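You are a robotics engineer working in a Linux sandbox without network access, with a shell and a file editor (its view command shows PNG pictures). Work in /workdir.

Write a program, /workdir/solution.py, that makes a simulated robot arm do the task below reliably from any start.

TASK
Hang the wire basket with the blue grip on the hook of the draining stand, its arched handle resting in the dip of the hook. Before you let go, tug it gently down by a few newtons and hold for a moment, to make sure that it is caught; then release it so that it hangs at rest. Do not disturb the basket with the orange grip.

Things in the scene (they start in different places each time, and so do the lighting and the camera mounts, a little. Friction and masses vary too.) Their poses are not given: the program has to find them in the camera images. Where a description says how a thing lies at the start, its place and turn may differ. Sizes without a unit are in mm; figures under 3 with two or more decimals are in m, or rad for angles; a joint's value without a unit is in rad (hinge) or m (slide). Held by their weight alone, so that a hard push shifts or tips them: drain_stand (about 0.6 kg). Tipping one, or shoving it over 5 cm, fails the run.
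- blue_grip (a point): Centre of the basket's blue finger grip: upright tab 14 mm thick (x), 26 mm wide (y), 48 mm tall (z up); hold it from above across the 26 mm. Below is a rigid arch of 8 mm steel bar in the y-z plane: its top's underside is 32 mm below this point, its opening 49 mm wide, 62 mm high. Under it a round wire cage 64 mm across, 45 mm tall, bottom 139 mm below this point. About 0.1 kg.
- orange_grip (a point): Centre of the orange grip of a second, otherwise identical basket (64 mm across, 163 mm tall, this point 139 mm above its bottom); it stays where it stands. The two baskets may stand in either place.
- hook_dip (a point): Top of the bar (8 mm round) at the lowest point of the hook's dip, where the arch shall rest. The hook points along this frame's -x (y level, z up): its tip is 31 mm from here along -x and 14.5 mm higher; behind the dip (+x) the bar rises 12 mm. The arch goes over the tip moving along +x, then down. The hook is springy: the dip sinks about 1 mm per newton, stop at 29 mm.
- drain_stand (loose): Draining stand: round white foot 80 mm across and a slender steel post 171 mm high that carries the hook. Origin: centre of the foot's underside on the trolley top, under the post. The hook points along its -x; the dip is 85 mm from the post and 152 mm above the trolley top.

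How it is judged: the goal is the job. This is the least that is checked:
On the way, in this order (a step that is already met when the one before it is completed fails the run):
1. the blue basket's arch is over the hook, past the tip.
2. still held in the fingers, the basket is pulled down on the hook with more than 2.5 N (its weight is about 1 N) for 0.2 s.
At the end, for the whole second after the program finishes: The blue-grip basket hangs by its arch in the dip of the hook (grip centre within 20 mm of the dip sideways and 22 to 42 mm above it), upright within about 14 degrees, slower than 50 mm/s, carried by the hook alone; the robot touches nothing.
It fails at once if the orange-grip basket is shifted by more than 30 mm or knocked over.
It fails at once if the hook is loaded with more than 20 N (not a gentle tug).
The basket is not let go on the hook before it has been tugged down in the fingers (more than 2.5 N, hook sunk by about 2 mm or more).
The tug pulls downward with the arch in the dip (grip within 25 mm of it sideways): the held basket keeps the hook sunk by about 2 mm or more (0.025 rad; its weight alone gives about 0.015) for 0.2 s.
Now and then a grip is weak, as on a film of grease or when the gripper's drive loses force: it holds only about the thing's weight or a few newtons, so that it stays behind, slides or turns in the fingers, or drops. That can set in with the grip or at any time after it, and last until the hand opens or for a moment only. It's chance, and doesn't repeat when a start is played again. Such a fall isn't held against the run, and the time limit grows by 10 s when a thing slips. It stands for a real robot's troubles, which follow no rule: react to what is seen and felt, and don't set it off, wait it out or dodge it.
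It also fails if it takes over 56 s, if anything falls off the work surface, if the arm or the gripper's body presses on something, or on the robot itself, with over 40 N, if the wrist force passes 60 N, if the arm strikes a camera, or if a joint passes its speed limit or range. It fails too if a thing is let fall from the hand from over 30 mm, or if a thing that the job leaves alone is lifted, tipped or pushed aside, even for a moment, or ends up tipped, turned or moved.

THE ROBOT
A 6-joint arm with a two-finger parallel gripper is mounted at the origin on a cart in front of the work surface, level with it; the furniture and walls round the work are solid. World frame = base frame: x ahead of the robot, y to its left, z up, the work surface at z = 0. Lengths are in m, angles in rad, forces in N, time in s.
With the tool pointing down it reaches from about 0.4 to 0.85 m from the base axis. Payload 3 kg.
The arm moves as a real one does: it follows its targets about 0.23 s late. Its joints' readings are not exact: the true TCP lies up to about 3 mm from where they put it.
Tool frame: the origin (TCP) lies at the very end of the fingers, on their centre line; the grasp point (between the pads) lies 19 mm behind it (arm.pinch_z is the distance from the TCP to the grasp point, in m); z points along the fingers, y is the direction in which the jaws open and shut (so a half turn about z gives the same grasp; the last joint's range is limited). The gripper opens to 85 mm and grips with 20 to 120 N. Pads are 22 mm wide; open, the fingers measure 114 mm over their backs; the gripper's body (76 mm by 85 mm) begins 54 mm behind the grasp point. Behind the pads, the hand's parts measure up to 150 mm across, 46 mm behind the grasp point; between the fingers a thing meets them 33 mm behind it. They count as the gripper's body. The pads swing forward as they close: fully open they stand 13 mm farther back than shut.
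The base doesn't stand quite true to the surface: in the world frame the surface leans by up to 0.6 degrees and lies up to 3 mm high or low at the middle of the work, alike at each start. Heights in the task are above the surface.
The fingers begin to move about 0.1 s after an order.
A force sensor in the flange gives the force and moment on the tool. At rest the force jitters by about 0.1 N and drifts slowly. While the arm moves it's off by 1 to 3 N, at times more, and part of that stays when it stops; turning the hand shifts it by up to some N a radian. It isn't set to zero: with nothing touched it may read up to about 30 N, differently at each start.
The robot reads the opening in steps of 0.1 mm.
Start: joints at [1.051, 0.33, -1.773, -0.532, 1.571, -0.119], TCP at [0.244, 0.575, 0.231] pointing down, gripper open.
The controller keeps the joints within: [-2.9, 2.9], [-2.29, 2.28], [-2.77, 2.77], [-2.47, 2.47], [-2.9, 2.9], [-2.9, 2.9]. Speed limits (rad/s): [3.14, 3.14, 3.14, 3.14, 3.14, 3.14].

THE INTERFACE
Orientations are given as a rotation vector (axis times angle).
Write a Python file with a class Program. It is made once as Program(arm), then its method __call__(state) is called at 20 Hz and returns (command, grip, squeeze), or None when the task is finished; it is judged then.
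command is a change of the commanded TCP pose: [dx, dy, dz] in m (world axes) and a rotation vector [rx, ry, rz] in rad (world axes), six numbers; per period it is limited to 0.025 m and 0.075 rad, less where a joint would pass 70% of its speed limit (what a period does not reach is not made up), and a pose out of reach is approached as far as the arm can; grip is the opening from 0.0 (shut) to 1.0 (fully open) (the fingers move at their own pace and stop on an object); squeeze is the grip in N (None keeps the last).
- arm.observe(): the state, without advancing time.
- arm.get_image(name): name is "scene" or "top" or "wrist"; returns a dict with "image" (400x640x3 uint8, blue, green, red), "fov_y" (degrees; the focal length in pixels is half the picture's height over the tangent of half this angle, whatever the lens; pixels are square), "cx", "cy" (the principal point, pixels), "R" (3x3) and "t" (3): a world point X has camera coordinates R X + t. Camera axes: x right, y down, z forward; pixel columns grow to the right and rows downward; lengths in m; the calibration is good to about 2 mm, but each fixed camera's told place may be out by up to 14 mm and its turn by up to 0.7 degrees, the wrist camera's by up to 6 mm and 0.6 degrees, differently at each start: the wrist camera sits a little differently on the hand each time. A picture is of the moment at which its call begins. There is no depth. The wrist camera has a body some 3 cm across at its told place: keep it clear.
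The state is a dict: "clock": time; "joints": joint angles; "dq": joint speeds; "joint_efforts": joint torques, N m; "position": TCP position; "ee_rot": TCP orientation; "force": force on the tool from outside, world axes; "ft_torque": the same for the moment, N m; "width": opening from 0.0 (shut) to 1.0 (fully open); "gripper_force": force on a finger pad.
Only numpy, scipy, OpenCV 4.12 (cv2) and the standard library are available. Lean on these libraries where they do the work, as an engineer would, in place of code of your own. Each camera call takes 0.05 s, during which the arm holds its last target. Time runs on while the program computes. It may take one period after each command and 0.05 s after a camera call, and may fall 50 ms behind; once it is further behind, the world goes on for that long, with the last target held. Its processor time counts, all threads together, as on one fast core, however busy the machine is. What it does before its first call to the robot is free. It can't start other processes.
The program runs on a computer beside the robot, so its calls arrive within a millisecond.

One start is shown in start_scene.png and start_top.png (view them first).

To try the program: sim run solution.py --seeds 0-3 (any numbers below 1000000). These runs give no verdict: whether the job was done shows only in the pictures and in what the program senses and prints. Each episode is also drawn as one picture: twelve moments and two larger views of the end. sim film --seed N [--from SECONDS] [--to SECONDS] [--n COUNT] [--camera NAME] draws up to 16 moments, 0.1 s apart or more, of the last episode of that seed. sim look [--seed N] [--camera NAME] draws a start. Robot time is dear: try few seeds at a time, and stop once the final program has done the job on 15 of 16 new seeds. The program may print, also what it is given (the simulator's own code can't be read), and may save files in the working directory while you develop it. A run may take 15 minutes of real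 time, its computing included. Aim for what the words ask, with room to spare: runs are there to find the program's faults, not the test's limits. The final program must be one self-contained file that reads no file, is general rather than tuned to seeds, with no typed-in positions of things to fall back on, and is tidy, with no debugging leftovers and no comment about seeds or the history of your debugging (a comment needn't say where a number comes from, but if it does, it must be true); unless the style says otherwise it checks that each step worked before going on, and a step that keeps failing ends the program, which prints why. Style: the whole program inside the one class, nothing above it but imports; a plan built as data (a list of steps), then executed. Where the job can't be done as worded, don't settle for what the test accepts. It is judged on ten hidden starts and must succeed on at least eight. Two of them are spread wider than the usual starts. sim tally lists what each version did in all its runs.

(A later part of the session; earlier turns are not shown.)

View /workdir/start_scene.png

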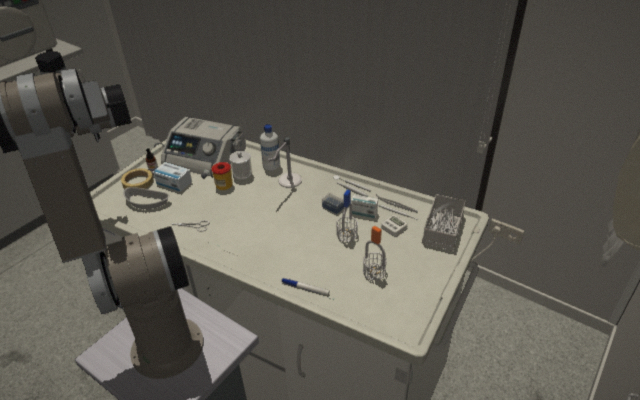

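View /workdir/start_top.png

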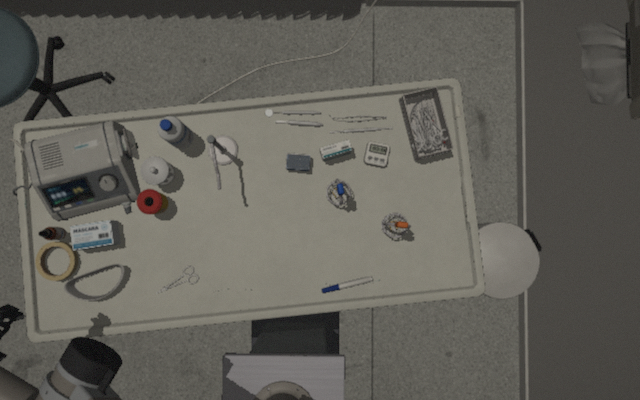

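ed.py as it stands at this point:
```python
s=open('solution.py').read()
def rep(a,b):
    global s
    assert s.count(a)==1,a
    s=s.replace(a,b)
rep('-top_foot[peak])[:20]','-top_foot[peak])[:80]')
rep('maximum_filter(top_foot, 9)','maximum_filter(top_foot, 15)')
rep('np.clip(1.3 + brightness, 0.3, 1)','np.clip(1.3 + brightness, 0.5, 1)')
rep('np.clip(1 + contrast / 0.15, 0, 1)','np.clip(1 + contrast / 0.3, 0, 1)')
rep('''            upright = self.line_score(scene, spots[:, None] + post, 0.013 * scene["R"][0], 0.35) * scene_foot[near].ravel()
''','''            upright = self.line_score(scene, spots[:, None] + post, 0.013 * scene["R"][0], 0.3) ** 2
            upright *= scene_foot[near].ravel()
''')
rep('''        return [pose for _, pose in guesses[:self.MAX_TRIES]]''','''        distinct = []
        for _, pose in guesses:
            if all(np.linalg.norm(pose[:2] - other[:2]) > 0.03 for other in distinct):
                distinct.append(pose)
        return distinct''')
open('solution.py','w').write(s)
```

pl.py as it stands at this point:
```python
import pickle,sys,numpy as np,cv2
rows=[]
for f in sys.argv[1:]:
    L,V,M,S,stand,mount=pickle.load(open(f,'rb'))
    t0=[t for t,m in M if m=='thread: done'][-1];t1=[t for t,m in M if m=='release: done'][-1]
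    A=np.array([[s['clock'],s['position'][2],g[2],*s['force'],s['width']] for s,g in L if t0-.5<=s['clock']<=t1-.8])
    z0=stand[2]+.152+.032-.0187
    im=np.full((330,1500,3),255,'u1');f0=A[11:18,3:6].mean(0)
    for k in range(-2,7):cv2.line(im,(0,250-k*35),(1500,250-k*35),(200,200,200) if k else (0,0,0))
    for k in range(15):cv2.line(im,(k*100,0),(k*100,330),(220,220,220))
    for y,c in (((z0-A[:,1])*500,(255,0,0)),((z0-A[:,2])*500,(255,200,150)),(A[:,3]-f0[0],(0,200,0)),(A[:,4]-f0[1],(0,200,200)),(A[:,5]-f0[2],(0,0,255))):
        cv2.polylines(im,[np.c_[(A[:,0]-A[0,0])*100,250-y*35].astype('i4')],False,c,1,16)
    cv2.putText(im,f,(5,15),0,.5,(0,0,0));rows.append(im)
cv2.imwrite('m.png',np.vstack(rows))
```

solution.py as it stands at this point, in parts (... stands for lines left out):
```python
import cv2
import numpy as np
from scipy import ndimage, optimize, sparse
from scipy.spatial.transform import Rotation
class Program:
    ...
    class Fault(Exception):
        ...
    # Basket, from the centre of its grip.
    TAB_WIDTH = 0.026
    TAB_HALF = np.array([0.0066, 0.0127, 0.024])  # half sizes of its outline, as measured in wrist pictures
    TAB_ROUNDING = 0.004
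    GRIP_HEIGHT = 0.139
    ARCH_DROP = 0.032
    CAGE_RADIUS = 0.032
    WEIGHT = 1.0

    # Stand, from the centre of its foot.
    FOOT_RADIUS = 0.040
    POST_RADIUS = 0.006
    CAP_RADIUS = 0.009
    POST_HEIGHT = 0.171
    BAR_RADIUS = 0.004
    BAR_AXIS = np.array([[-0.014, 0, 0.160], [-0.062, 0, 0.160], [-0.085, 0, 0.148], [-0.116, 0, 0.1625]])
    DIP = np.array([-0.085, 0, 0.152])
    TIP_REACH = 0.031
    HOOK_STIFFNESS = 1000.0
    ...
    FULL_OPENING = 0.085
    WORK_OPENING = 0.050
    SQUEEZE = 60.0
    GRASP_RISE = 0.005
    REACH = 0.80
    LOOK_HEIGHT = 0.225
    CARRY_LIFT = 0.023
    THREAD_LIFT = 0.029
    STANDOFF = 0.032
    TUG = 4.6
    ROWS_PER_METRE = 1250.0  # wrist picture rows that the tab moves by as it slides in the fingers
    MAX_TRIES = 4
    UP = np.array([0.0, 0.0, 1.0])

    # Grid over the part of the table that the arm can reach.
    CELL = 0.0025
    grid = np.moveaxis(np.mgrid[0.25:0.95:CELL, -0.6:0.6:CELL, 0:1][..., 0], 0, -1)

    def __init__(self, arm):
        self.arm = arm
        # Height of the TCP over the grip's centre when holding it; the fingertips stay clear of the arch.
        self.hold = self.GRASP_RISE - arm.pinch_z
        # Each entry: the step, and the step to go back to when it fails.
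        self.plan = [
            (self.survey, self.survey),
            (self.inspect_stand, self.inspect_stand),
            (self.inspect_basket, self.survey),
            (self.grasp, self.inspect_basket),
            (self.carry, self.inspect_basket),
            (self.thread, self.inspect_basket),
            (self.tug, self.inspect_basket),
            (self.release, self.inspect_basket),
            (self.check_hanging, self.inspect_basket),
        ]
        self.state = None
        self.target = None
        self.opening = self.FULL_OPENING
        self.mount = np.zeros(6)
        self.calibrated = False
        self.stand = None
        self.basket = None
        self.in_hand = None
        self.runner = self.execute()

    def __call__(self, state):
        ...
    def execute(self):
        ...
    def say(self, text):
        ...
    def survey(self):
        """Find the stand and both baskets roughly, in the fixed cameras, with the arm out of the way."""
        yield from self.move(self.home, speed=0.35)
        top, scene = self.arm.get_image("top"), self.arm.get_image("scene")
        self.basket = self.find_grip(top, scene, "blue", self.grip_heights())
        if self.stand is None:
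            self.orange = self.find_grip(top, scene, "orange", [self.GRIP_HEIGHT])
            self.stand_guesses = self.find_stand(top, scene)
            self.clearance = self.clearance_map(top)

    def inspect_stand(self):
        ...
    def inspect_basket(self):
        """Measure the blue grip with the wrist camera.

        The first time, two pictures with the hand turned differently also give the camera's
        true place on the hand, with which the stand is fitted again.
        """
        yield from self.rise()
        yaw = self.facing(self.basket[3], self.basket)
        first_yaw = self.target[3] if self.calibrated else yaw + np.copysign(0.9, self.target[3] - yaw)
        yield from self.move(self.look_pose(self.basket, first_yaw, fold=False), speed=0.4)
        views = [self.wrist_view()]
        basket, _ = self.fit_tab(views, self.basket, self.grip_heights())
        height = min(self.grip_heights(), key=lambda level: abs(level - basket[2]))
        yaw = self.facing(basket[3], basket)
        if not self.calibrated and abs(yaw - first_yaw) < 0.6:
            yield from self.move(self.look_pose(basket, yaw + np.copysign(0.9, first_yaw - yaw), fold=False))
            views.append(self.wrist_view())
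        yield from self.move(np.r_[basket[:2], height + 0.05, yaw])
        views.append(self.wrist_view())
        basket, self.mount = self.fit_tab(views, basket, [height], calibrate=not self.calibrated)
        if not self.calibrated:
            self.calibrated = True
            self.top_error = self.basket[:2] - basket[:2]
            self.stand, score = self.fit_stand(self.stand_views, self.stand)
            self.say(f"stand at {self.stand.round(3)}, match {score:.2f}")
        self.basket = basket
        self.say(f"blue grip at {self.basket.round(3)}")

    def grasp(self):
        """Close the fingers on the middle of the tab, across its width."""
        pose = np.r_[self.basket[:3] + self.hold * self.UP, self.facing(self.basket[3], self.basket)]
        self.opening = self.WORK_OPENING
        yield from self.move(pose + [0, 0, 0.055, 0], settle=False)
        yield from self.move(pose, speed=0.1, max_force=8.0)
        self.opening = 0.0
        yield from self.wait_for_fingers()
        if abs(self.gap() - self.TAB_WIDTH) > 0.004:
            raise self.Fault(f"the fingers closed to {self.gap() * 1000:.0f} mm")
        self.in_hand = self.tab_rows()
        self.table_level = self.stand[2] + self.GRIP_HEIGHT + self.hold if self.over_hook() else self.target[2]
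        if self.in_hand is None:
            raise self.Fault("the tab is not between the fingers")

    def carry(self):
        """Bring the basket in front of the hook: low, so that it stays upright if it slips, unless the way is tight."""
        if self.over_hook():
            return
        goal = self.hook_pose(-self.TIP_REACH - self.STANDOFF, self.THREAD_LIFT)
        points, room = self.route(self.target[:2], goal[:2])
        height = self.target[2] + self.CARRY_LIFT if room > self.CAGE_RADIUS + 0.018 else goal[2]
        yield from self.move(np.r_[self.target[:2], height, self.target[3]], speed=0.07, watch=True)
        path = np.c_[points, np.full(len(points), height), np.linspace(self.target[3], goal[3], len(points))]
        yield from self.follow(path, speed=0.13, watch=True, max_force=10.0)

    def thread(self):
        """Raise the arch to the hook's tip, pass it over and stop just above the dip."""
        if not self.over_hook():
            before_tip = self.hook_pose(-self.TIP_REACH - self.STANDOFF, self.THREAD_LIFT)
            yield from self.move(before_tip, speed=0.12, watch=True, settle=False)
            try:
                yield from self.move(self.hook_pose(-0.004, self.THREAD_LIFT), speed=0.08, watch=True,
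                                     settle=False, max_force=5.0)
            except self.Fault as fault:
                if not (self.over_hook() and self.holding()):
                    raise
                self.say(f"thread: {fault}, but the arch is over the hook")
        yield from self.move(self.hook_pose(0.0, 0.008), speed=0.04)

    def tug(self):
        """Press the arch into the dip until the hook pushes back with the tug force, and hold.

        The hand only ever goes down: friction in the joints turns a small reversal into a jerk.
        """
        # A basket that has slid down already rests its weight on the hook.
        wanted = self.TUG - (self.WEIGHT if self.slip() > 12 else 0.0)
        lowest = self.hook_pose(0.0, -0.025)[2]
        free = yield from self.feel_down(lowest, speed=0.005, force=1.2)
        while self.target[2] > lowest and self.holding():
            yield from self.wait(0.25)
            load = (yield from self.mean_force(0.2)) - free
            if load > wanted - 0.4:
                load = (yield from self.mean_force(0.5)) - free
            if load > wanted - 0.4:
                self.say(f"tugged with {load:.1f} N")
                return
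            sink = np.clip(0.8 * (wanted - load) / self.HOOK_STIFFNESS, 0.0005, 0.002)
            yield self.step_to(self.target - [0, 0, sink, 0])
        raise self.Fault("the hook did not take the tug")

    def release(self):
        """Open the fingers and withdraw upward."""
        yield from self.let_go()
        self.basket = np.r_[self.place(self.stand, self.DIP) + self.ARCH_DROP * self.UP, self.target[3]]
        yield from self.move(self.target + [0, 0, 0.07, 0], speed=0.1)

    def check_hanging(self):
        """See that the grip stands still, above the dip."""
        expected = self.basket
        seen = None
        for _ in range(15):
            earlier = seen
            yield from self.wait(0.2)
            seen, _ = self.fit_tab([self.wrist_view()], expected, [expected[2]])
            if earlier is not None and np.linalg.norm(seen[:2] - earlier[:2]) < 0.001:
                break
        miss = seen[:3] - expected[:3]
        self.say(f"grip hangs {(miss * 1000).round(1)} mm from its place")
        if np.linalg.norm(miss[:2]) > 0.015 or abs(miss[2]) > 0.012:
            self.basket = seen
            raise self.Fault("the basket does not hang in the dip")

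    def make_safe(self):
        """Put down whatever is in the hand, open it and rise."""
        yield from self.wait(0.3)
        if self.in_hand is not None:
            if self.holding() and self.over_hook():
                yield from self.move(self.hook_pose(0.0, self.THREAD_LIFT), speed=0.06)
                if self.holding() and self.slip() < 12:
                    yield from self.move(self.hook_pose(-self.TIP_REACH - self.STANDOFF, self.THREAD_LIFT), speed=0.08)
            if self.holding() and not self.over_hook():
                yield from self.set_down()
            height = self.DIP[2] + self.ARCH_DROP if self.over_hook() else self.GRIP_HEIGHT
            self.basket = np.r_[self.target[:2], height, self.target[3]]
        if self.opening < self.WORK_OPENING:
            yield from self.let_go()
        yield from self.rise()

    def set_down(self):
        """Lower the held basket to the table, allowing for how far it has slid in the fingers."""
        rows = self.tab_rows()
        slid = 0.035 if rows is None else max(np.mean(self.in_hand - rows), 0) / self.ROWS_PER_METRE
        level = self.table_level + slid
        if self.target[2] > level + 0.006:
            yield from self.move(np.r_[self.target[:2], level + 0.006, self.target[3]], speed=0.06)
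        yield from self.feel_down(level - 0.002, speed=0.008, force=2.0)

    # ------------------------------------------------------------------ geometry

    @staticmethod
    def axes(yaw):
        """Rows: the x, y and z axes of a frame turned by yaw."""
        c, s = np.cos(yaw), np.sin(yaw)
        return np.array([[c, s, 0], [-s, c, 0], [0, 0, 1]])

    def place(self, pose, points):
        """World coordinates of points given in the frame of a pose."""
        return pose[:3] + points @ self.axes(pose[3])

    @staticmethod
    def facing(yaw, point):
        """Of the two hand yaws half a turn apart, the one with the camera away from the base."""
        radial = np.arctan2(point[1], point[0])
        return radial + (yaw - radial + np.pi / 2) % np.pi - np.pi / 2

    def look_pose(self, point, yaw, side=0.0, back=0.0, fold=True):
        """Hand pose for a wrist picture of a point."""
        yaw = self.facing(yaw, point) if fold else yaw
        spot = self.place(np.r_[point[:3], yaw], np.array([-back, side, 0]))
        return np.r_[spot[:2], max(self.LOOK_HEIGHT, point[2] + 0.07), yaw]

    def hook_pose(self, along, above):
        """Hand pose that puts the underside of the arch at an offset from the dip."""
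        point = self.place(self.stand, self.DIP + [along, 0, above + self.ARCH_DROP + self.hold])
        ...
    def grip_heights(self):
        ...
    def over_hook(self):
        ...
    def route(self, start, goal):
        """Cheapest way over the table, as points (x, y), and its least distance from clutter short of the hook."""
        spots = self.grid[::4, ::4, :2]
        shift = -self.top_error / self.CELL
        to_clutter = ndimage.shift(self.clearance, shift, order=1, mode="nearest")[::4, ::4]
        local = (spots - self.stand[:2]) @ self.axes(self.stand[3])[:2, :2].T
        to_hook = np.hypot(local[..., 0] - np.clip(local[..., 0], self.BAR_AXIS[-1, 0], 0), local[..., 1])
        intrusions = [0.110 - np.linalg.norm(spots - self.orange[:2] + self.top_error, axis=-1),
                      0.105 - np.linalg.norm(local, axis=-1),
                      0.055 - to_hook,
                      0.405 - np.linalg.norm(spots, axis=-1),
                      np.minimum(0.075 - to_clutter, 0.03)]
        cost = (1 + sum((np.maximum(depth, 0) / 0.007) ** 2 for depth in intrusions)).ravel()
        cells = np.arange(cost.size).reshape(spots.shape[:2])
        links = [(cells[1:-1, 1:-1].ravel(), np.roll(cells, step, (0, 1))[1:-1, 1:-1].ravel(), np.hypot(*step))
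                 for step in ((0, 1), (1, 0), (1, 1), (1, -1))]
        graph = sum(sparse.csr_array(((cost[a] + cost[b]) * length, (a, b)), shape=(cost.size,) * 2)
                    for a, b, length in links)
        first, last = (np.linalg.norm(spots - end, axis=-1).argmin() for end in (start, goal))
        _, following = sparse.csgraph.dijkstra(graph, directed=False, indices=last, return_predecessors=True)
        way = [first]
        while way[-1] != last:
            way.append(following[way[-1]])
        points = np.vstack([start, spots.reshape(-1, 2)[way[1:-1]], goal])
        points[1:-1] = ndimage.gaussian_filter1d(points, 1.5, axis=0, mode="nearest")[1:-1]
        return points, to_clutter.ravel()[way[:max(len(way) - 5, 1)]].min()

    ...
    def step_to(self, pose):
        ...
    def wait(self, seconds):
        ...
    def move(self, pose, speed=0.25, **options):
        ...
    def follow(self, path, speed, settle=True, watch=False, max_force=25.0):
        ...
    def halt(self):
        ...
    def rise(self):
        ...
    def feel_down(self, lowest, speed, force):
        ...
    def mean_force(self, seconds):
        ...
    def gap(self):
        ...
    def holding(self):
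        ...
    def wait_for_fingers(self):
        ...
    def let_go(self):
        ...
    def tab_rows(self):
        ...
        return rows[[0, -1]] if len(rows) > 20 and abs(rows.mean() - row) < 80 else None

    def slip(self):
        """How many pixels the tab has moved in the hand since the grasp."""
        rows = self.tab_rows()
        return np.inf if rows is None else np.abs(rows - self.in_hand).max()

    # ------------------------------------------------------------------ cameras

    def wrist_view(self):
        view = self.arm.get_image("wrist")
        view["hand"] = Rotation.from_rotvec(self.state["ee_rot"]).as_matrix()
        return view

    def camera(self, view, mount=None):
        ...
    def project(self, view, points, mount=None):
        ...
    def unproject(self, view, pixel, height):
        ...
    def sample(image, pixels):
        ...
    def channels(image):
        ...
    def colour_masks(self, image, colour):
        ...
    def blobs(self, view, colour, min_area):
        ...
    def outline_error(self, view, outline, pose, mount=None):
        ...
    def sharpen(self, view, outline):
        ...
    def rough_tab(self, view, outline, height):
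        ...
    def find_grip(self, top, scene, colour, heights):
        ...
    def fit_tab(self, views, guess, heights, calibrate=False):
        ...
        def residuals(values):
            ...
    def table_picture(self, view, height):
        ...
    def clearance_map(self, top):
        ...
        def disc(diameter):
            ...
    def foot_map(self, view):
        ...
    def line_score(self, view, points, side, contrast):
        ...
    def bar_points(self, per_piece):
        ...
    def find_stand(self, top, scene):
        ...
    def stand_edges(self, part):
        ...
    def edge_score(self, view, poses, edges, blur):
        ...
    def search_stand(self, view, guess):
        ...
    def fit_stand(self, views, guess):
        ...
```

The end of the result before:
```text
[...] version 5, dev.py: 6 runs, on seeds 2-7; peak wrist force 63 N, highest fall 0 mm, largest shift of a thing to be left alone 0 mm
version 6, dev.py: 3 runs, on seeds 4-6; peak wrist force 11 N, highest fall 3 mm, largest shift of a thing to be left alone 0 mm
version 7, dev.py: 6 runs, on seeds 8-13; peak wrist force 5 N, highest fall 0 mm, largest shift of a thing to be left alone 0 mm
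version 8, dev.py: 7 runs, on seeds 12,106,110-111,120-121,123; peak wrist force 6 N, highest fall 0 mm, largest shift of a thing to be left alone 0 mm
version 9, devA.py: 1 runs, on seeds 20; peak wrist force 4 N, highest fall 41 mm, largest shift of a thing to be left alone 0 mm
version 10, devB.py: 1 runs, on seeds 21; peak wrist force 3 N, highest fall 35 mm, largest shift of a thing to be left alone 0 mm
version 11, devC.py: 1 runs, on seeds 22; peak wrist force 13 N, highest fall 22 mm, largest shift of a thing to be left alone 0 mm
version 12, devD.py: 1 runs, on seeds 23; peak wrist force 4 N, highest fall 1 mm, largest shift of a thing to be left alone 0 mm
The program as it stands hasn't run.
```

```bash
cd /workdir; cat > ed.py <<'E'
s=open('solution.py').read()
def rep(a,b):
    global s
    assert s.count(a)==1,a
    s=s.replace(a,b)
def between(a,b,t):
    global s
    i=s.index(a);j=s.index(b,i);s=s[:i]+t+s[j:]
between('    def carry(','    def tug(','''    def carry(self):
        """Bring the basket in front of the hook.

        It travels low, where it stays upright if it slips, and rises only beside clutter.
        """
        if self.over_hook():
            return
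        goal = self.hook_pose(-self.TIP_REACH - self.STANDOFF, self.THREAD_LIFT)
        points, room = self.route(self.target[:2], goal[:2])
        heights = np.where(room > self.CAGE_RADIUS + 0.018, self.target[2] + self.CARRY_LIFT, goal[2])
        heights = ndimage.uniform_filter1d(ndimage.maximum_filter1d(heights, 7), 5)
        path = np.c_[points, heights, np.linspace(self.target[3], goal[3], len(points))]
        yield from self.move(path[0], speed=0.07, watch=True)
        yield from self.follow(path, speed=0.13, watch=True, max_force=10.0)

    def thread(self):
        """Raise the arch to the hook's tip, pass it over and stop just above the dip."""
        try:
            if not self.over_hook():
                before_tip = self.hook_pose(-self.TIP_REACH - self.STANDOFF, self.THREAD_LIFT)
                yield from self.move(before_tip, speed=0.12, watch=True, settle=False)
                yield from self.move(self.hook_pose(-0.004, self.THREAD_LIFT), speed=0.08, watch=True,
                                     settle=False, max_force=5.0)
            yield from self.move(self.hook_pose(0.0, self.HOVER), speed=0.03, watch=True, max_force=5.0)
        except self.Fault as fault:
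            yield from self.wait(0.2)
            if not (self.over_hook() and self.holding()):
                raise
            self.say(f"thread: {fault}, but the arch is over the hook")
            yield from self.move(self.hook_pose(0.0, self.HOVER + self.slid()), speed=0.03, max_force=8.0)

''')
rep('''        # A basket that has slid down already rests its weight on the hook.
        wanted = self.TUG - (self.WEIGHT if self.slip() > 12 else 0.0)
        lowest = self.hook_pose(0.0, -0.025)[2]
''','''        lowest = self.hook_pose(0.0, -0.03)[2]
''')
s=s.replace('wanted','self.TUG')
rep('    WEIGHT = 1.0\n','')
rep('    STANDOFF = 0.032\n','    STANDOFF = 0.032\n    HOVER = 0.008\n')
rep('''        rows = self.tab_rows()
        slid = 0.035 if rows is None else max(np.mean(self.in_hand - rows), 0) / self.ROWS_PER_METRE
        level = self.table_level + slid
''','''        level = self.table_level + self.slid()
''')
rep('''    # ------------------------------------------------------------------ cameras''','''    def slid(self):
        """How far the tab has slid down in the fingers; if it is out of sight, nearly their whole length."""
        rows = self.tab_rows()
        return 0.035 if rows is None else max(np.mean(self.in_hand - rows), 0) / self.ROWS_PER_METRE

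    # ------------------------------------------------------------------ cameras''')
rep('and its least distance from clutter short of the hook."""','and the distance from clutter at each."""')
rep('''        way = [first]
        while way[-1] != last:
            way.append(following[way[-1]])
''','''        way = [first]
        while way[-1] != last:
            way.append(following[way[-1]])
        way += [last] * (first == last)
''')
rep('''        return points, to_clutter.ravel()[way[:max(len(way) - 5, 1)]].min()''','''        return points, to_clutter.ravel()[way]''')
rep('(self.thread, self.inspect_basket)','(self.thread, self.inspect_stand)')
between('    @staticmethod\n    def facing(','    def look_pose','''    @staticmethod
    def nearest_yaw(yaw, reference):
        """Of the hand yaws half a turn apart that give the same grasp, the one nearest to a reference."""
        return reference + (yaw - reference + np.pi / 2) % np.pi - np.pi / 2

    def facing(self, yaw, point):
        """The hand yaw at a point that keeps the camera away from the base."""
        return self.nearest_yaw(yaw, np.arctan2(point[1], point[0]))

''')
rep('self.hold * self.UP, self.facing(self.basket[3], self.basket)]','self.hold * self.UP, self.nearest_yaw(self.basket[3], self.target[3])]')
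rep('''        yaw = self.facing(basket[3], basket)
        if not''','''        yaw = self.facing(basket[3], basket) if self.calibrated else self.nearest_yaw(basket[3], yaw)
        if not''')
rep('''first_yaw = self.target[3] if self.calibrated else yaw + np.copysign(0.9, self.target[3] - yaw)''','''first_yaw = self.target[3] if self.calibrated else yaw + np.copysign(0.9, self.target[3] - yaw)''')
rep('''        yield from self.move(self.home, speed=0.35)
''','''        if self.stand is not None:
            yield from self.move(self.look_pose(self.stand, self.stand[3]), speed=0.35, settle=False)
        yield from self.move(self.home, speed=0.35)
''')
rep('Close the fingers on the middle of the tab, across its width.','Close the fingers on the tab, across its width.')
open('solution.py','w').write(s)
E
python3 ed.py; grep -n "wanted\|WEIGHT" solution.py
cat solution.py > reach.py; cat >> reach.py <<'E'

B=Program
class Program(B):
    def survey(s):
        yield from s.move(np.array([.40,.12,.23,0]),speed=.4)
        for r in (.38,.36,.34,.32,.30):
            yield from s.move(np.array([r,.03,.148,0]),speed=.1)
            print(r,s.state['position'].round(3),s.state['joints'].round(2))
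        s.plan=None;raise SystemExit
    def __call__(s,st):
        try:return super().__call__(st)
        except SystemExit:return None
E
mv d/r_* old/; sim run reach.py --seeds 0 > log_r.txt &
cat solution.py tail.py drop.py | sed "s/MODE='@'/MODE='A'/" > devA.py; cat solution.py tail.py drop.py | sed "s/MODE='@'/MODE='C'/" > devC.py
sim run devA.py --seeds 8-9 > log_a.txt & sim run devC.py --seeds 22 > log_c.txt & wait; cat log_*; rm log_*
```

```text
seed 8: stopped at 8.04 s: the program stopped with an error, or used up its computing time (8.04 s, 0.44 s of it while the program computed)
  peaks (forces smoothed over 0.04 s; joint_speed as a share of its limit): {'wrist_N': 2.19, 'joint_speed': 0.42}
  printed:
    Traceback (most recent call last):
      File "/workdir/devA.py", line 778, in __call__
        r=super().__call__(st)
      File "/workdir/devA.py", line 766, in __call__
        r=super().__call__(st);s.L.append((st,s.target.copy()))
      File "/workdir/devA.py", line 84, in __call__
        command = next(self.runner, None)
      File "/workdir/devA.py", line 101, in execute
        yield from step()
      File "/workdir/devA.py", line 208, in carry
        points, room = self.route(self.target[:2], goal[:2])
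                       ~~~~~~~~~~^^^^^^^^^^^^^^^^^^^^^^^^^^^
      File "/workdir/devA.py", line 359, in route
        way += [last] * (first == last)
               ~~~~~~~^~~~~~~~~~~~~~~~~
    TypeError: can't multiply sequence by non-int of type 'numpy.bool'
      0.5 s  survey: done
      3.4 s  inspect_stand: done
      6.3 s  stand at [ 0.583  0.089  0.002 -0.197], match 0.58
      6.3 s  blue grip at [ 0.429 -0.24   0.139  0.907]
      6.3 s  inspect_basket: done
      8.0 s  grasp: done
seed 9: stopped at 8.17 s: the program stopped with an error, or used up its computing time (8.17 s, 0.67 s of it while the program computed)
  peaks (forces smoothed over 0.04 s; joint_speed as a share of its limit): {'wrist_N': 3.73, 'joint_speed': 0.47}
  printed:
    Traceback (most recent call last):
      File "/workdir/devA.py", line 778, in __call__
        r=super().__call__(st)
      File "/workdir/devA.py", line 766, in __call__
        r=super().__call__(st);s.L.append((st,s.target.copy()))
      File "/workdir/devA.py", line 84, in __call__
        command = next(self.runner, None)
      File "/workdir/devA.py", line 101, in execute
        yield from step()
      File "/workdir/devA.py", line 208, in carry
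        points, room = self.route(self.target[:2], goal[:2])
                       ~~~~~~~~~~^^^^^^^^^^^^^^^^^^^^^^^^^^^
      File "/workdir/devA.py", line 359, in route
        way += [last] * (first == last)
               ~~~~~~~^~~~~~~~~~~~~~~~~
    TypeError: can't multiply sequence by non-int of type 'numpy.bool'
      0.5 s  survey: done
      3.7 s  inspect_stand: done
      6.4 s  stand at [ 0.713  0.089  0.001 -0.297], match 0.57
      6.4 s  blue grip at [ 0.479 -0.037  0.141 -0.898]
      6.4 s  inspect_basket: done
      8.1 s  grasp: done
seed 8 drawn, picture: /workdir/pics/film_48_8.png
seed 9 drawn, picture: /workdir/pics/film_48_9.png
2 run
seed 22: stopped at 7.94 s: the program stopped with an error, or used up its computing time (7.94 s, 0.54 s of it while the program computed)
  peaks (forces smoothed over 0.04 s; joint_speed as a share of its limit): {'wrist_N': 4.7, 'joint_speed': 0.42}
  printed:
    Traceback (most recent call last):
      File "/workdir/devC.py", line 778, in __call__
        r=super().__call__(st)
      File "/workdir/devC.py", line 766, in __call__
        r=super().__call__(st);s.L.append((st,s.target.copy()))
      File "/workdir/devC.py", line 84, in __call__
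        command = next(self.runner, None)
      File "/workdir/devC.py", line 101, in execute
        yield from step()
      File "/workdir/devC.py", line 208, in carry
        points, room = self.route(self.target[:2], goal[:2])
                       ~~~~~~~~~~^^^^^^^^^^^^^^^^^^^^^^^^^^^
      File "/workdir/devC.py", line 359, in route
        way += [last] * (first == last)
               ~~~~~~~^~~~~~~~~~~~~~~~~
    TypeError: can't multiply sequence by non-int of type 'numpy.bool'
      0.5 s  survey: done
      3.3 s  inspect_stand: done
      6.2 s  stand at [ 0.56   0.159 -0.002 -0.007], match 0.56
      6.2 s  blue grip at [ 0.481 -0.177  0.139 -0.842]
      6.2 s  inspect_basket: done
      7.9 s  grasp: done
seed 22 drawn, picture: /workdir/pics/film_46_22.png
1 run
seed 0: ran (7.4 s)
  peaks (forces smoothed over 0.04 s; joint_speed as a share of its limit): {'wrist_N': 1.76, 'joint_speed': 0.36}
  printed:
    0.38 [0.38  0.031 0.149] [-0.12 -0.1  -2.64 -0.97  1.57 -0.12]
    0.36 [0.361 0.03  0.149] [-0.12 -0.17 -2.69 -0.96  1.57 -0.12]
    0.34 [0.341 0.03  0.149] [-0.13 -0.25 -2.74 -0.92  1.57 -0.13]
    0.32 [0.323 0.03  0.152] [-0.14 -0.35 -2.77 -0.85  1.57 -0.14]
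    0.3 [0.309 0.031 0.16 ] [-0.14 -0.47 -2.77 -0.72  1.57 -0.14]
seed 0 drawn, picture: /workdir/pics/film_45_0.png
1 run
```

```bash
cd /workdir; python3 - <<'E'
s=open('solution.py').read()
s=s.replace('''        way += [last] * (first == last)
''','').replace('''        way = [first]
        while way[-1] != last:''','''        way = [first, last if first == last else following[first]]
        while way[-1] != last:''')
open('solution.py','w').write(s)
E
cat solution.py tail.py drop.py | sed "s/MODE='@'/MODE='A'/" > devA.py; cat solution.py tail.py drop.py | sed "s/MODE='@'/MODE='C'/" > devC.py
sim run devA.py --seeds 8-9 > log_a.txt & sim run devC.py --seeds 22 > log_c.txt & wait; cat log_*; rm log_*
```

```text
seed 8: ran (33.34 s, 0.64 s of it while the program computed)
  peaks (forces smoothed over 0.04 s; joint_speed as a share of its limit): {'wrist_N': 3.88, 'joint_speed': 0.42}
  printed:
      0.5 s  survey: done
      3.5 s  inspect_stand: done
      6.5 s  stand at [ 0.582  0.089  0.001 -0.196], match 0.59
      6.5 s  blue grip at [ 0.429 -0.24   0.139  0.912]
      6.5 s  inspect_basket: done
      8.2 s  grasp: done
    LOOSEN 10.5417 [-0.04196352 -0.2406939  -0.02264143]
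     10.9 s  carry: the basket slipped
     15.1 s  blue grip at [ 0.403 -0.08   0.138  0.315]
     15.1 s  inspect_basket: done
     16.8 s  grasp: done
     19.8 s  carry: done
     22.2 s  thread: done
     29.9 s  tugged with 4.4 N
     29.9 s  tug: done
     31.5 s  release: done
     32.0 s  grip hangs [-0.2  0.5 -4.2] mm from its place
     32.0 s  check_hanging: done
    d/r_582_1799221472.pkl mount [ 0.0028  0.0028  0.0002 -0.0024  0.0034  0.0008] maxslip 13
seed 9: ran (26.21 s, 0.41 s of it while the program computed)
  peaks (forces smoothed over 0.04 s; joint_speed as a share of its limit): {'wrist_N': 5.33, 'joint_speed': 0.47}
  printed:
      0.5 s  survey: done
      3.6 s  inspect_stand: done
      6.2 s  stand at [ 0.712  0.089  0.001 -0.3  ], match 0.57
      6.2 s  blue grip at [ 0.479 -0.037  0.141 -0.903]
      6.2 s  inspect_basket: done
      7.9 s  grasp: done
    LOOSEN 10.3083 [-0.07907436 -0.02600444 -0.02069807]
     10.6 s  carry: the basket slipped
     13.4 s  blue grip at [ 0.565  0.131  0.139 -0.296]
     13.4 s  inspect_basket: done
     15.1 s  grasp: done
     16.6 s  carry: done
     19.0 s  thread: done
     22.9 s  tugged with 4.4 N
     22.9 s  tug: done
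     24.4 s  release: done
     24.9 s  grip hangs [ 0.4 -0.2 -1.7] mm from its place
     24.9 s  check_hanging: done
    d/r_712_1799221319.pkl mount [ 0.0012 -0.0007  0.0015  0.0046  0.0062  0.0007] maxslip 12
seed 8 drawn, picture: /workdir/pics/film_51_8.png
seed 9 drawn, picture: /workdir/pics/film_51_9.png
2 run
seed 22: ran (24.03 s, 0.48 s of it while the program computed)
  peaks (forces smoothed over 0.04 s; joint_speed as a share of its limit): {'wrist_N': 4.56, 'joint_speed': 0.42}
  printed:
      0.5 s  survey: done
      3.3 s  inspect_stand: done
      6.2 s  stand at [ 0.56   0.159 -0.002 -0.004], match 0.56
      6.2 s  blue grip at [ 0.481 -0.177  0.138 -0.852]
      6.2 s  inspect_basket: done
      7.8 s  grasp: done
     12.1 s  carry: done
    LOOSEN 13.4333 [-0.01919125  0.00134701  0.03028946]
     13.9 s  thread: the basket slipped, but the arch is over the hook
     14.7 s  thread: done
     19.4 s  tugged with 4.4 N
     19.4 s  tug: done
     21.0 s  release: done
     22.7 s  grip hangs [-0.1 -0.1 -8.7] mm from its place
     22.7 s  check_hanging: done
    d/r_560_1799221163.pkl mount [ 0.0032  0.0005 -0.0006  0.0021  0.0041  0.0008] maxslip 13
seed 22 drawn, picture: /workdir/pics/film_49_22.png
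1 run
```

```bash
cd /workdir; python3 pl.py d/r_582* d/r_560_1799221163.pkl; python3 - <<'E'
import pickle,glob
L,V,M,S,stand,mount=pickle.load(open(glob.glob('d/r_582*')[0],'rb'))
print([(round(s['clock'],1),round(s['gripper_force'])) for s,g in L if 21<s['clock']<30][::8])
E
sim film --seed 22 --from 19.3 --to 24 --n 12 --camera wrist
```

View /workdir/m.png

View /workdir/pics/part_5_22.png

```text
[(21.1, 13), (21.9, 13), (22.5, 13), (22.9, 13), (23.3, 13), (23.7, 13), (24.1, 13), (24.5, 13), (24.9, 13), (25.3, 13), (25.7, 13), (26.1, 13), (26.5, 13), (26.9, 13), (27.3, 13), (27.7, 13), (28.1, 13), (28.5, 62), (28.9, 62), (29.3, 62), (29.7, 62)]
picture: /workdir/pics/part_5_22.png
```

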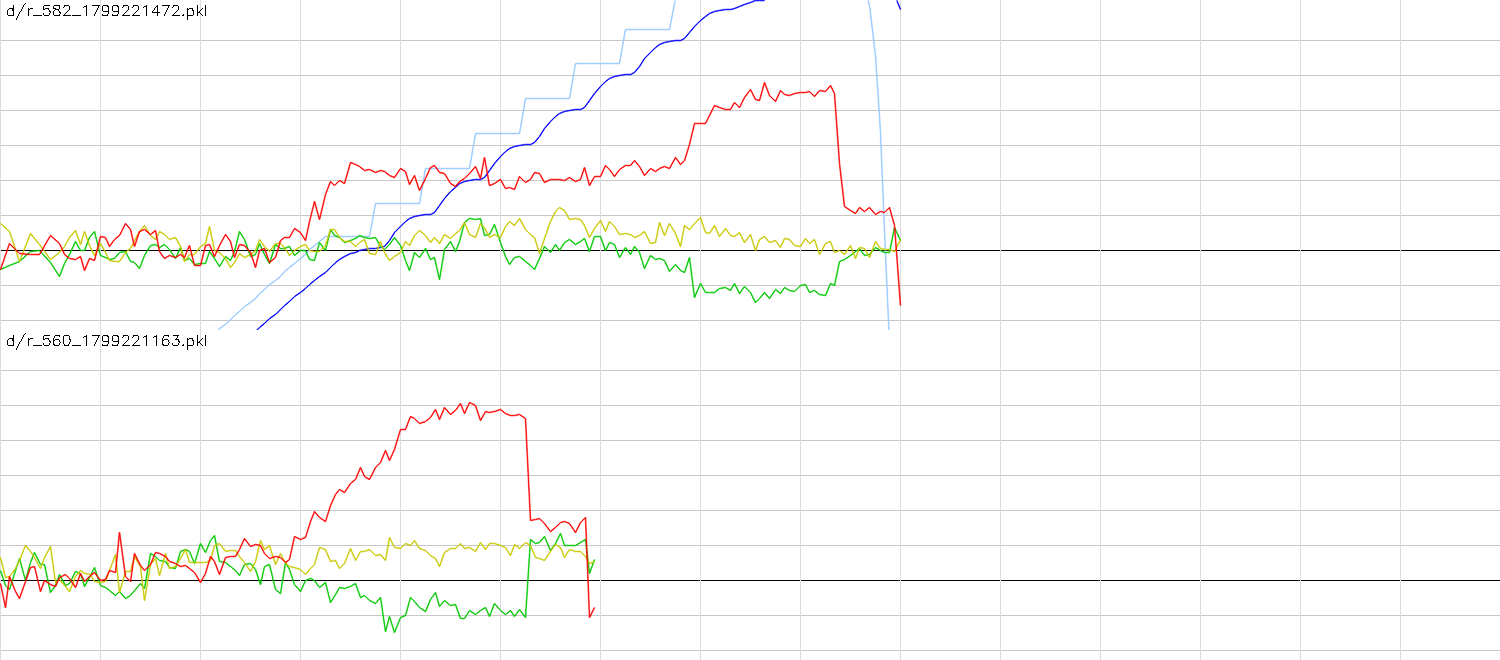

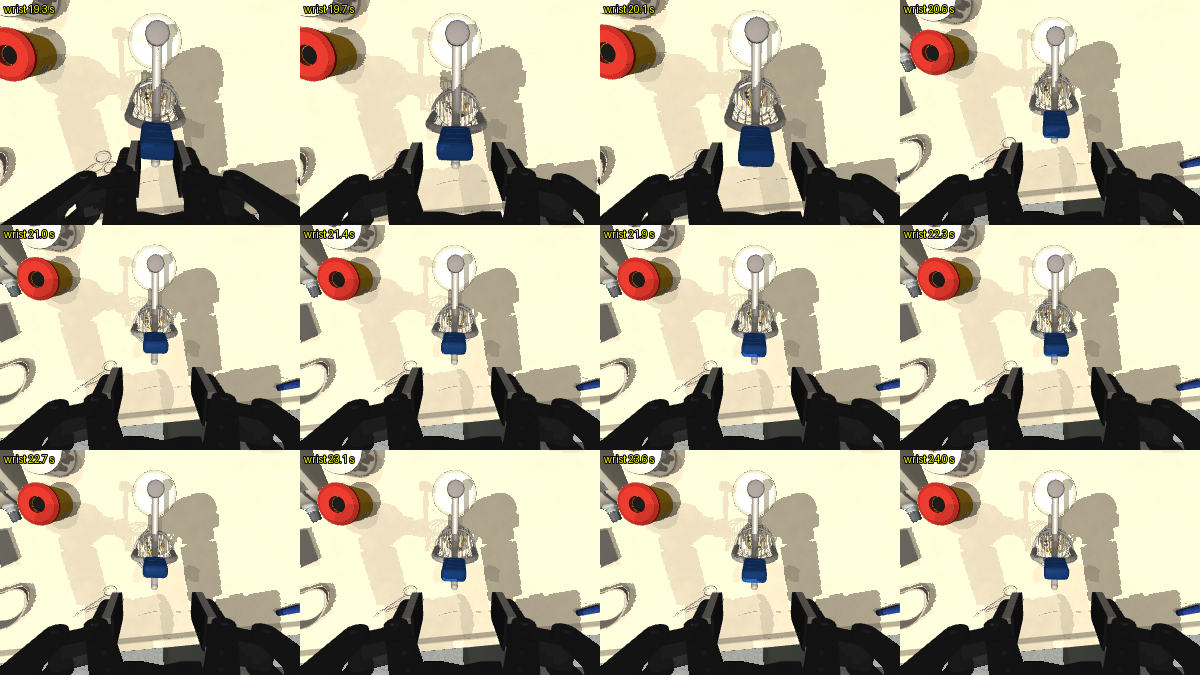

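```bash
cd /workdir; cat > ed.py <<'E'
s=open('solution.py').read()
def rep(a,b):
    global s
    assert s.count(a)==1,a
    s=s.replace(a,b)
def between(a,b,t):
    global s
    i=s.index(a);j=s.index(b,i);s=s[:i]+t+s[j:]
rep('''        """Open the fingers and withdraw upward."""
''','''        """Loosen the fingers gradually, so that the basket settles between them, then open and withdraw."""
        for self.opening in self.gap() + np.linspace(-0.002, 0.003, 30):
            yield from self.wait(0.05)
'''.replace('''        for self.opening in self.gap() + np.linspace(-0.002, 0.003, 30):
''','''        for opening in self.gap() + np.linspace(-0.002, 0.003, 30):
            self.opening = opening
'''))
between('    def check_hanging(','    def make_safe(','''    def check_hanging(self):
        """See that the grip is above the dip, and wait for it to stop swinging."""
        expected = self.basket
        patience = min(self.state["clock"] + 12.0, self.TIME_LIMIT - 3.0)
        track = []
        while True:
            view = self.wrist_view()
            seen, _ = self.fit_tab([view], expected, [expected[2]])
            track.append(self.unproject(view, self.project(view, seen[:3]), expected[2]))
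            swing = np.linalg.norm(np.ptp(track[-8:], axis=0))
            if len(track) >= 8 and (swing < 0.001 or self.state["clock"] > patience):
                break
            yield from self.wait(0.05)
        miss = seen[:3] - expected[:3]
        self.say(f"grip hangs {(miss * 1000).round(1)} mm from its place and swings by {swing * 1000:.1f} mm")
        if np.linalg.norm(miss[:2]) > 0.015 or abs(miss[2]) > 0.015:
            self.basket = seen
            raise self.Fault("the basket does not hang in the dip")

''')
rep('    MAX_TRIES = 4\n','    MAX_TRIES = 4\n    TIME_LIMIT = 56.0\n')
open('solution.py','w').write(s)
E
python3 ed.py; mv d/r_* old/
sed 's/^\( *\)if len(track) >= 8 and/\1len(track)%8 or print("swing",self.state["clock"],np.ptp(track[-8:],axis=0)*1e3)\n&/' solution.py > sw.py; cat sw.py tail.py > dev.py; cat sw.py tail.py drop.py | sed "s/MODE='@'/MODE='C'/" > devC.py
sim run dev.py --seeds 24-26 > log_a.txt & sim run devC.py --seeds 22 > log_c.txt & wait; cat log_* | grep -v ': done'; rm log_*
```

```text
seed 24: ran (23.12 s, 0.47 s of it while the program computed)
  peaks (forces smoothed over 0.04 s; joint_speed as a share of its limit): {'wrist_N': 4.99, 'joint_speed': 0.42}
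  printed:
      6.2 s  stand at [0.677 0.157 0.001 0.265], match 0.49
      6.2 s  blue grip at [ 0.432 -0.072  0.137 -0.33 ]
     18.0 s  tugged with 4.7 N
    swing 21.775 [6.36287766e-02 2.51062151e-02 2.77555756e-14]
     21.8 s  grip hangs [-0.3  1.  -4.3] mm from its place and swings by 0.1 mm
    d/r_677_1799221858.pkl mount [-0.0034  0.0053 -0.0018  0.0012  0.0018  0.0007] maxslip 1
seed 25: ran (26.17 s, 0.42 s of it while the program computed)
  peaks (forces smoothed over 0.04 s; joint_speed as a share of its limit): {'wrist_N': 5.66, 'joint_speed': 0.42}
  printed:
      6.5 s  stand at [ 0.608  0.087  0.    -0.086], match 0.55
      6.5 s  blue grip at [ 0.542 -0.384  0.14  -0.685]
     21.0 s  tugged with 4.5 N
    swing 24.825 [0.03555349 0.01522596 0.        ]
     24.8 s  grip hangs [ 0.   0.  -2.9] mm from its place and swings by 0.0 mm
    d/r_608_1799221962.pkl mount [ 0.0028  0.0044  0.0012 -0.001  -0.001  -0.0001] maxslip 1
seed 26: ran (31.18 s, 0.48 s of it while the program computed)
  peaks (forces smoothed over 0.04 s; joint_speed as a share of its limit): {'wrist_N': 14.01, 'joint_speed': 0.41}
  printed:
      6.2 s  stand at [0.553 0.193 0.001 0.268], match 0.61
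      6.2 s  blue grip at [ 0.515 -0.231  0.14  -0.678]
     10.0 s  carry: the basket slipped
     14.5 s  blue grip at [ 0.45  -0.192  0.139 -0.462]
     16.6 s  carry: the basket slipped
     20.2 s  blue grip at [ 0.449 -0.19   0.14  -0.458]
     22.3 s  carry: the basket slipped
     25.9 s  blue grip at [ 0.447 -0.188  0.139 -0.455]
     28.0 s  carry: the basket slipped
     29.9 s  giving up, carry keeps failing: the basket slipped
    d/r_552_1799221915.pkl mount [ 0.006   0.0017  0.0008 -0.0017  0.0001  0.0002] maxslip 22
seed 24 drawn, picture: /workdir/pics/film_55_24.png
seed 25 drawn, picture: /workdir/pics/film_55_25.png
seed 26 drawn, picture: /workdir/pics/film_55_26.png
3 run
seed 22: ran (42.28 s, 0.63 s of it while the program computed)
  peaks (forces smoothed over 0.04 s; joint_speed as a share of its limit): {'wrist_N': 4.8, 'joint_speed': 0.42}
  printed:
      6.1 s  stand at [ 0.561  0.16  -0.001 -0.005], match 0.55
      6.1 s  blue grip at [ 0.481 -0.177  0.138 -0.857]
    LOOSEN 13.2583 [-0.01919096  0.0013557   0.03028898]
     13.8 s  thread: the basket slipped, but the arch is over the hook
     19.4 s  tugged with 4.5 N
    swing 23.1583 [6.28239528 0.67510347 0.        ]
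     23.5 s  check_hanging: the blue patch is not an upright grip (misfit 1.7 px)
     24.4 s  inspect_basket: the blue patch is not an upright grip (misfit 1.4 px)
     31.2 s  blue grip at [ 0.476  0.16   0.184 -0.022]
     37.1 s  tugged with 4.7 N
    swing 40.9333 [0.1090194  0.23898821 0.        ]
     40.9 s  grip hangs [-0.   0.2 -2.1] mm from its place and swings by 0.3 mm
    d/r_561_1799221952.pkl mount [ 0.0032  0.0003 -0.001   0.0008  0.004   0.0007] maxslip 14
seed 22 drawn, picture: /workdir/pics/film_54_22.png
1 run
```

```bash
cd /workdir; python3 - <<'E'
import pickle,glob
L,V,M,S,stand,mount=pickle.load(open(glob.glob('d/r_552*')[0],'rb'))
print([(round(t,1),int(s)) for t,s in S]);print([(round(s['clock'],1),round(s['gripper_force']),round(s['width']*85,1),s['force'].round(0).tolist()) for s,g in L if 8<s['clock']<12.5 or 15.6<s['clock']<17.5][::2])
E
sim film --seed 26 --from 9.3 --to 17.3 --n 16 --camera wrist
```

View /workdir/pics/part_6_26.png

```text
[(8.0, 0), (8.1, 0), (8.2, 1), (8.3, 0), (8.4, 0), (8.5, 1), (8.6, 0), (8.7, 0), (8.8, 1), (8.9, 1), (9.0, 0), (9.1, 0), (9.2, 0), (9.3, 0), (9.4, 0), (9.5, 0), (9.6, 0), (9.7, 0), (9.8, 0), (9.9, 15), (16.2, 0), (16.3, 0), (16.4, 0), (16.5, 18), (21.9, 0), (22.0, 0), (22.1, 0), (22.2, 17), (27.7, 1), (27.8, 1), (27.9, 22)]
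[(8.1, 59, 25.2, [4.0, -2.0, -2.0]), (8.3, 59, 25.2, [2.0, -2.0, -6.0]), (8.5, 59, 25.2, [4.0, -2.0, -5.0]), (8.7, 59, 25.2, [4.0, -2.0, -5.0]), (8.9, 59, 25.2, [4.0, -3.0, -6.0]), (9.1, 59, 25.2, [5.0, -3.0, -5.0]), (9.3, 59, 25.2, [4.0, -3.0, -6.0]), (9.5, 59, 25.2, [4.0, -2.0, -5.0]), (9.7, 59, 25.2, [4.0, -2.0, -6.0]), (9.9, 59, 25.2, [4.0, -3.0, -5.0]), (10.0, 59, 25.2, [3.0, -1.0, -5.0]), (10.1, 59, 25.2, [3.0, -3.0, -5.0]), (10.2, 59, 25.2, [6.0, -3.0, -5.0]), (10.3, 59, 25.2, [5.0, -3.0, -6.0]), (10.5, 59, 25.2, [4.0, -2.0, -5.0]), (10.6, 59, 25.2, [4.0, -2.0, -6.0]), (10.7, 59, 25.2, [4.0, -2.0, -4.0]), (10.8, 59, 25.2, [4.0, -3.0, -5.0]), (10.9, 59, 25.2, [4.0, -3.0, -5.0]), (11.0, 59, 25.2, [4.0, -2.0, -5.0]), (11.1, 59, 25.2, [4.0, -2.0, -4.0]), (11.2, 59, 25.2, [5.0, -2.0, -5.0]), (11.3, 59, 25.2, [4.0, -3.0, -5.0]), (11.4, 59, 25.2, [4.0, -3.0, -6.0]), (11.5, 59, 25.2, [4.0, -3.0, -6.0]), (11.6, 59, 25.2, [4.0, -3.0, -5.0]), (11.7, 59, 25.2, [4.0, -3.0, -5.0]), (11.8, 59, 25.2, [4.0, -3.0, -5.0]), (11.9, 59, 25.2, [4.0, -3.0, -5.0]), (12.0, 59, 25.2, [4.0, -3.0, -5.0]), (12.1, 60, 25.2, [3.0, -1.0, 4.0]), (12.2, 0, 31.1, [4.0, -2.0, -4.0]), (12.3, 0, 45.8, [5.0, -2.0, -4.0]), (12.4, 0, 50.0, [5.0, -2.0, -5.0]), (12.5, 0, 50.0, [5.0, -2.0, -4.0]), (15.7, 0, 50.0, [4.0, -2.0, -4.0]), (15.8, 0, 50.0, [4.0, -3.0, -4.0]), (15.9, 0, 36.9, [4.0, -3.0, -4.0]), (16.0, 60, 25.2, [4.0, -1.0, 2.0]), (16.1, 59, 25.2, [4.0, -2.0, -3.0]), (16.2, 59, 25.2, [4.0, -3.0, -3.0]), (16.4, 59, 25.2, [5.0, -3.0, -4.0]), (16.6, 59, 25.2, [4.0, -2.0, -5.0]), (16.7, 59, 25.2, [2.0, -2.0, -7.0]), (16.8, 59, 25.2, [4.0, -3.0, -5.0]), (16.9, 59, 25.2, [4.0, -3.0, -5.0]), (17.1, 59, 25.2, [4.0, -3.0, -5.0]), (17.2, 59, 25.2, [4.0, -3.0, -5.0]), (17.3, 59, 25.2, [4.0, -3.0, -5.0]), (17.4, 59, 25.2, [5.0, -3.0, -5.0]), (17.5, 59, 25.2, [4.0, -3.0, -6.0])]
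picture: /workdir/pics/part_6_26.png
```

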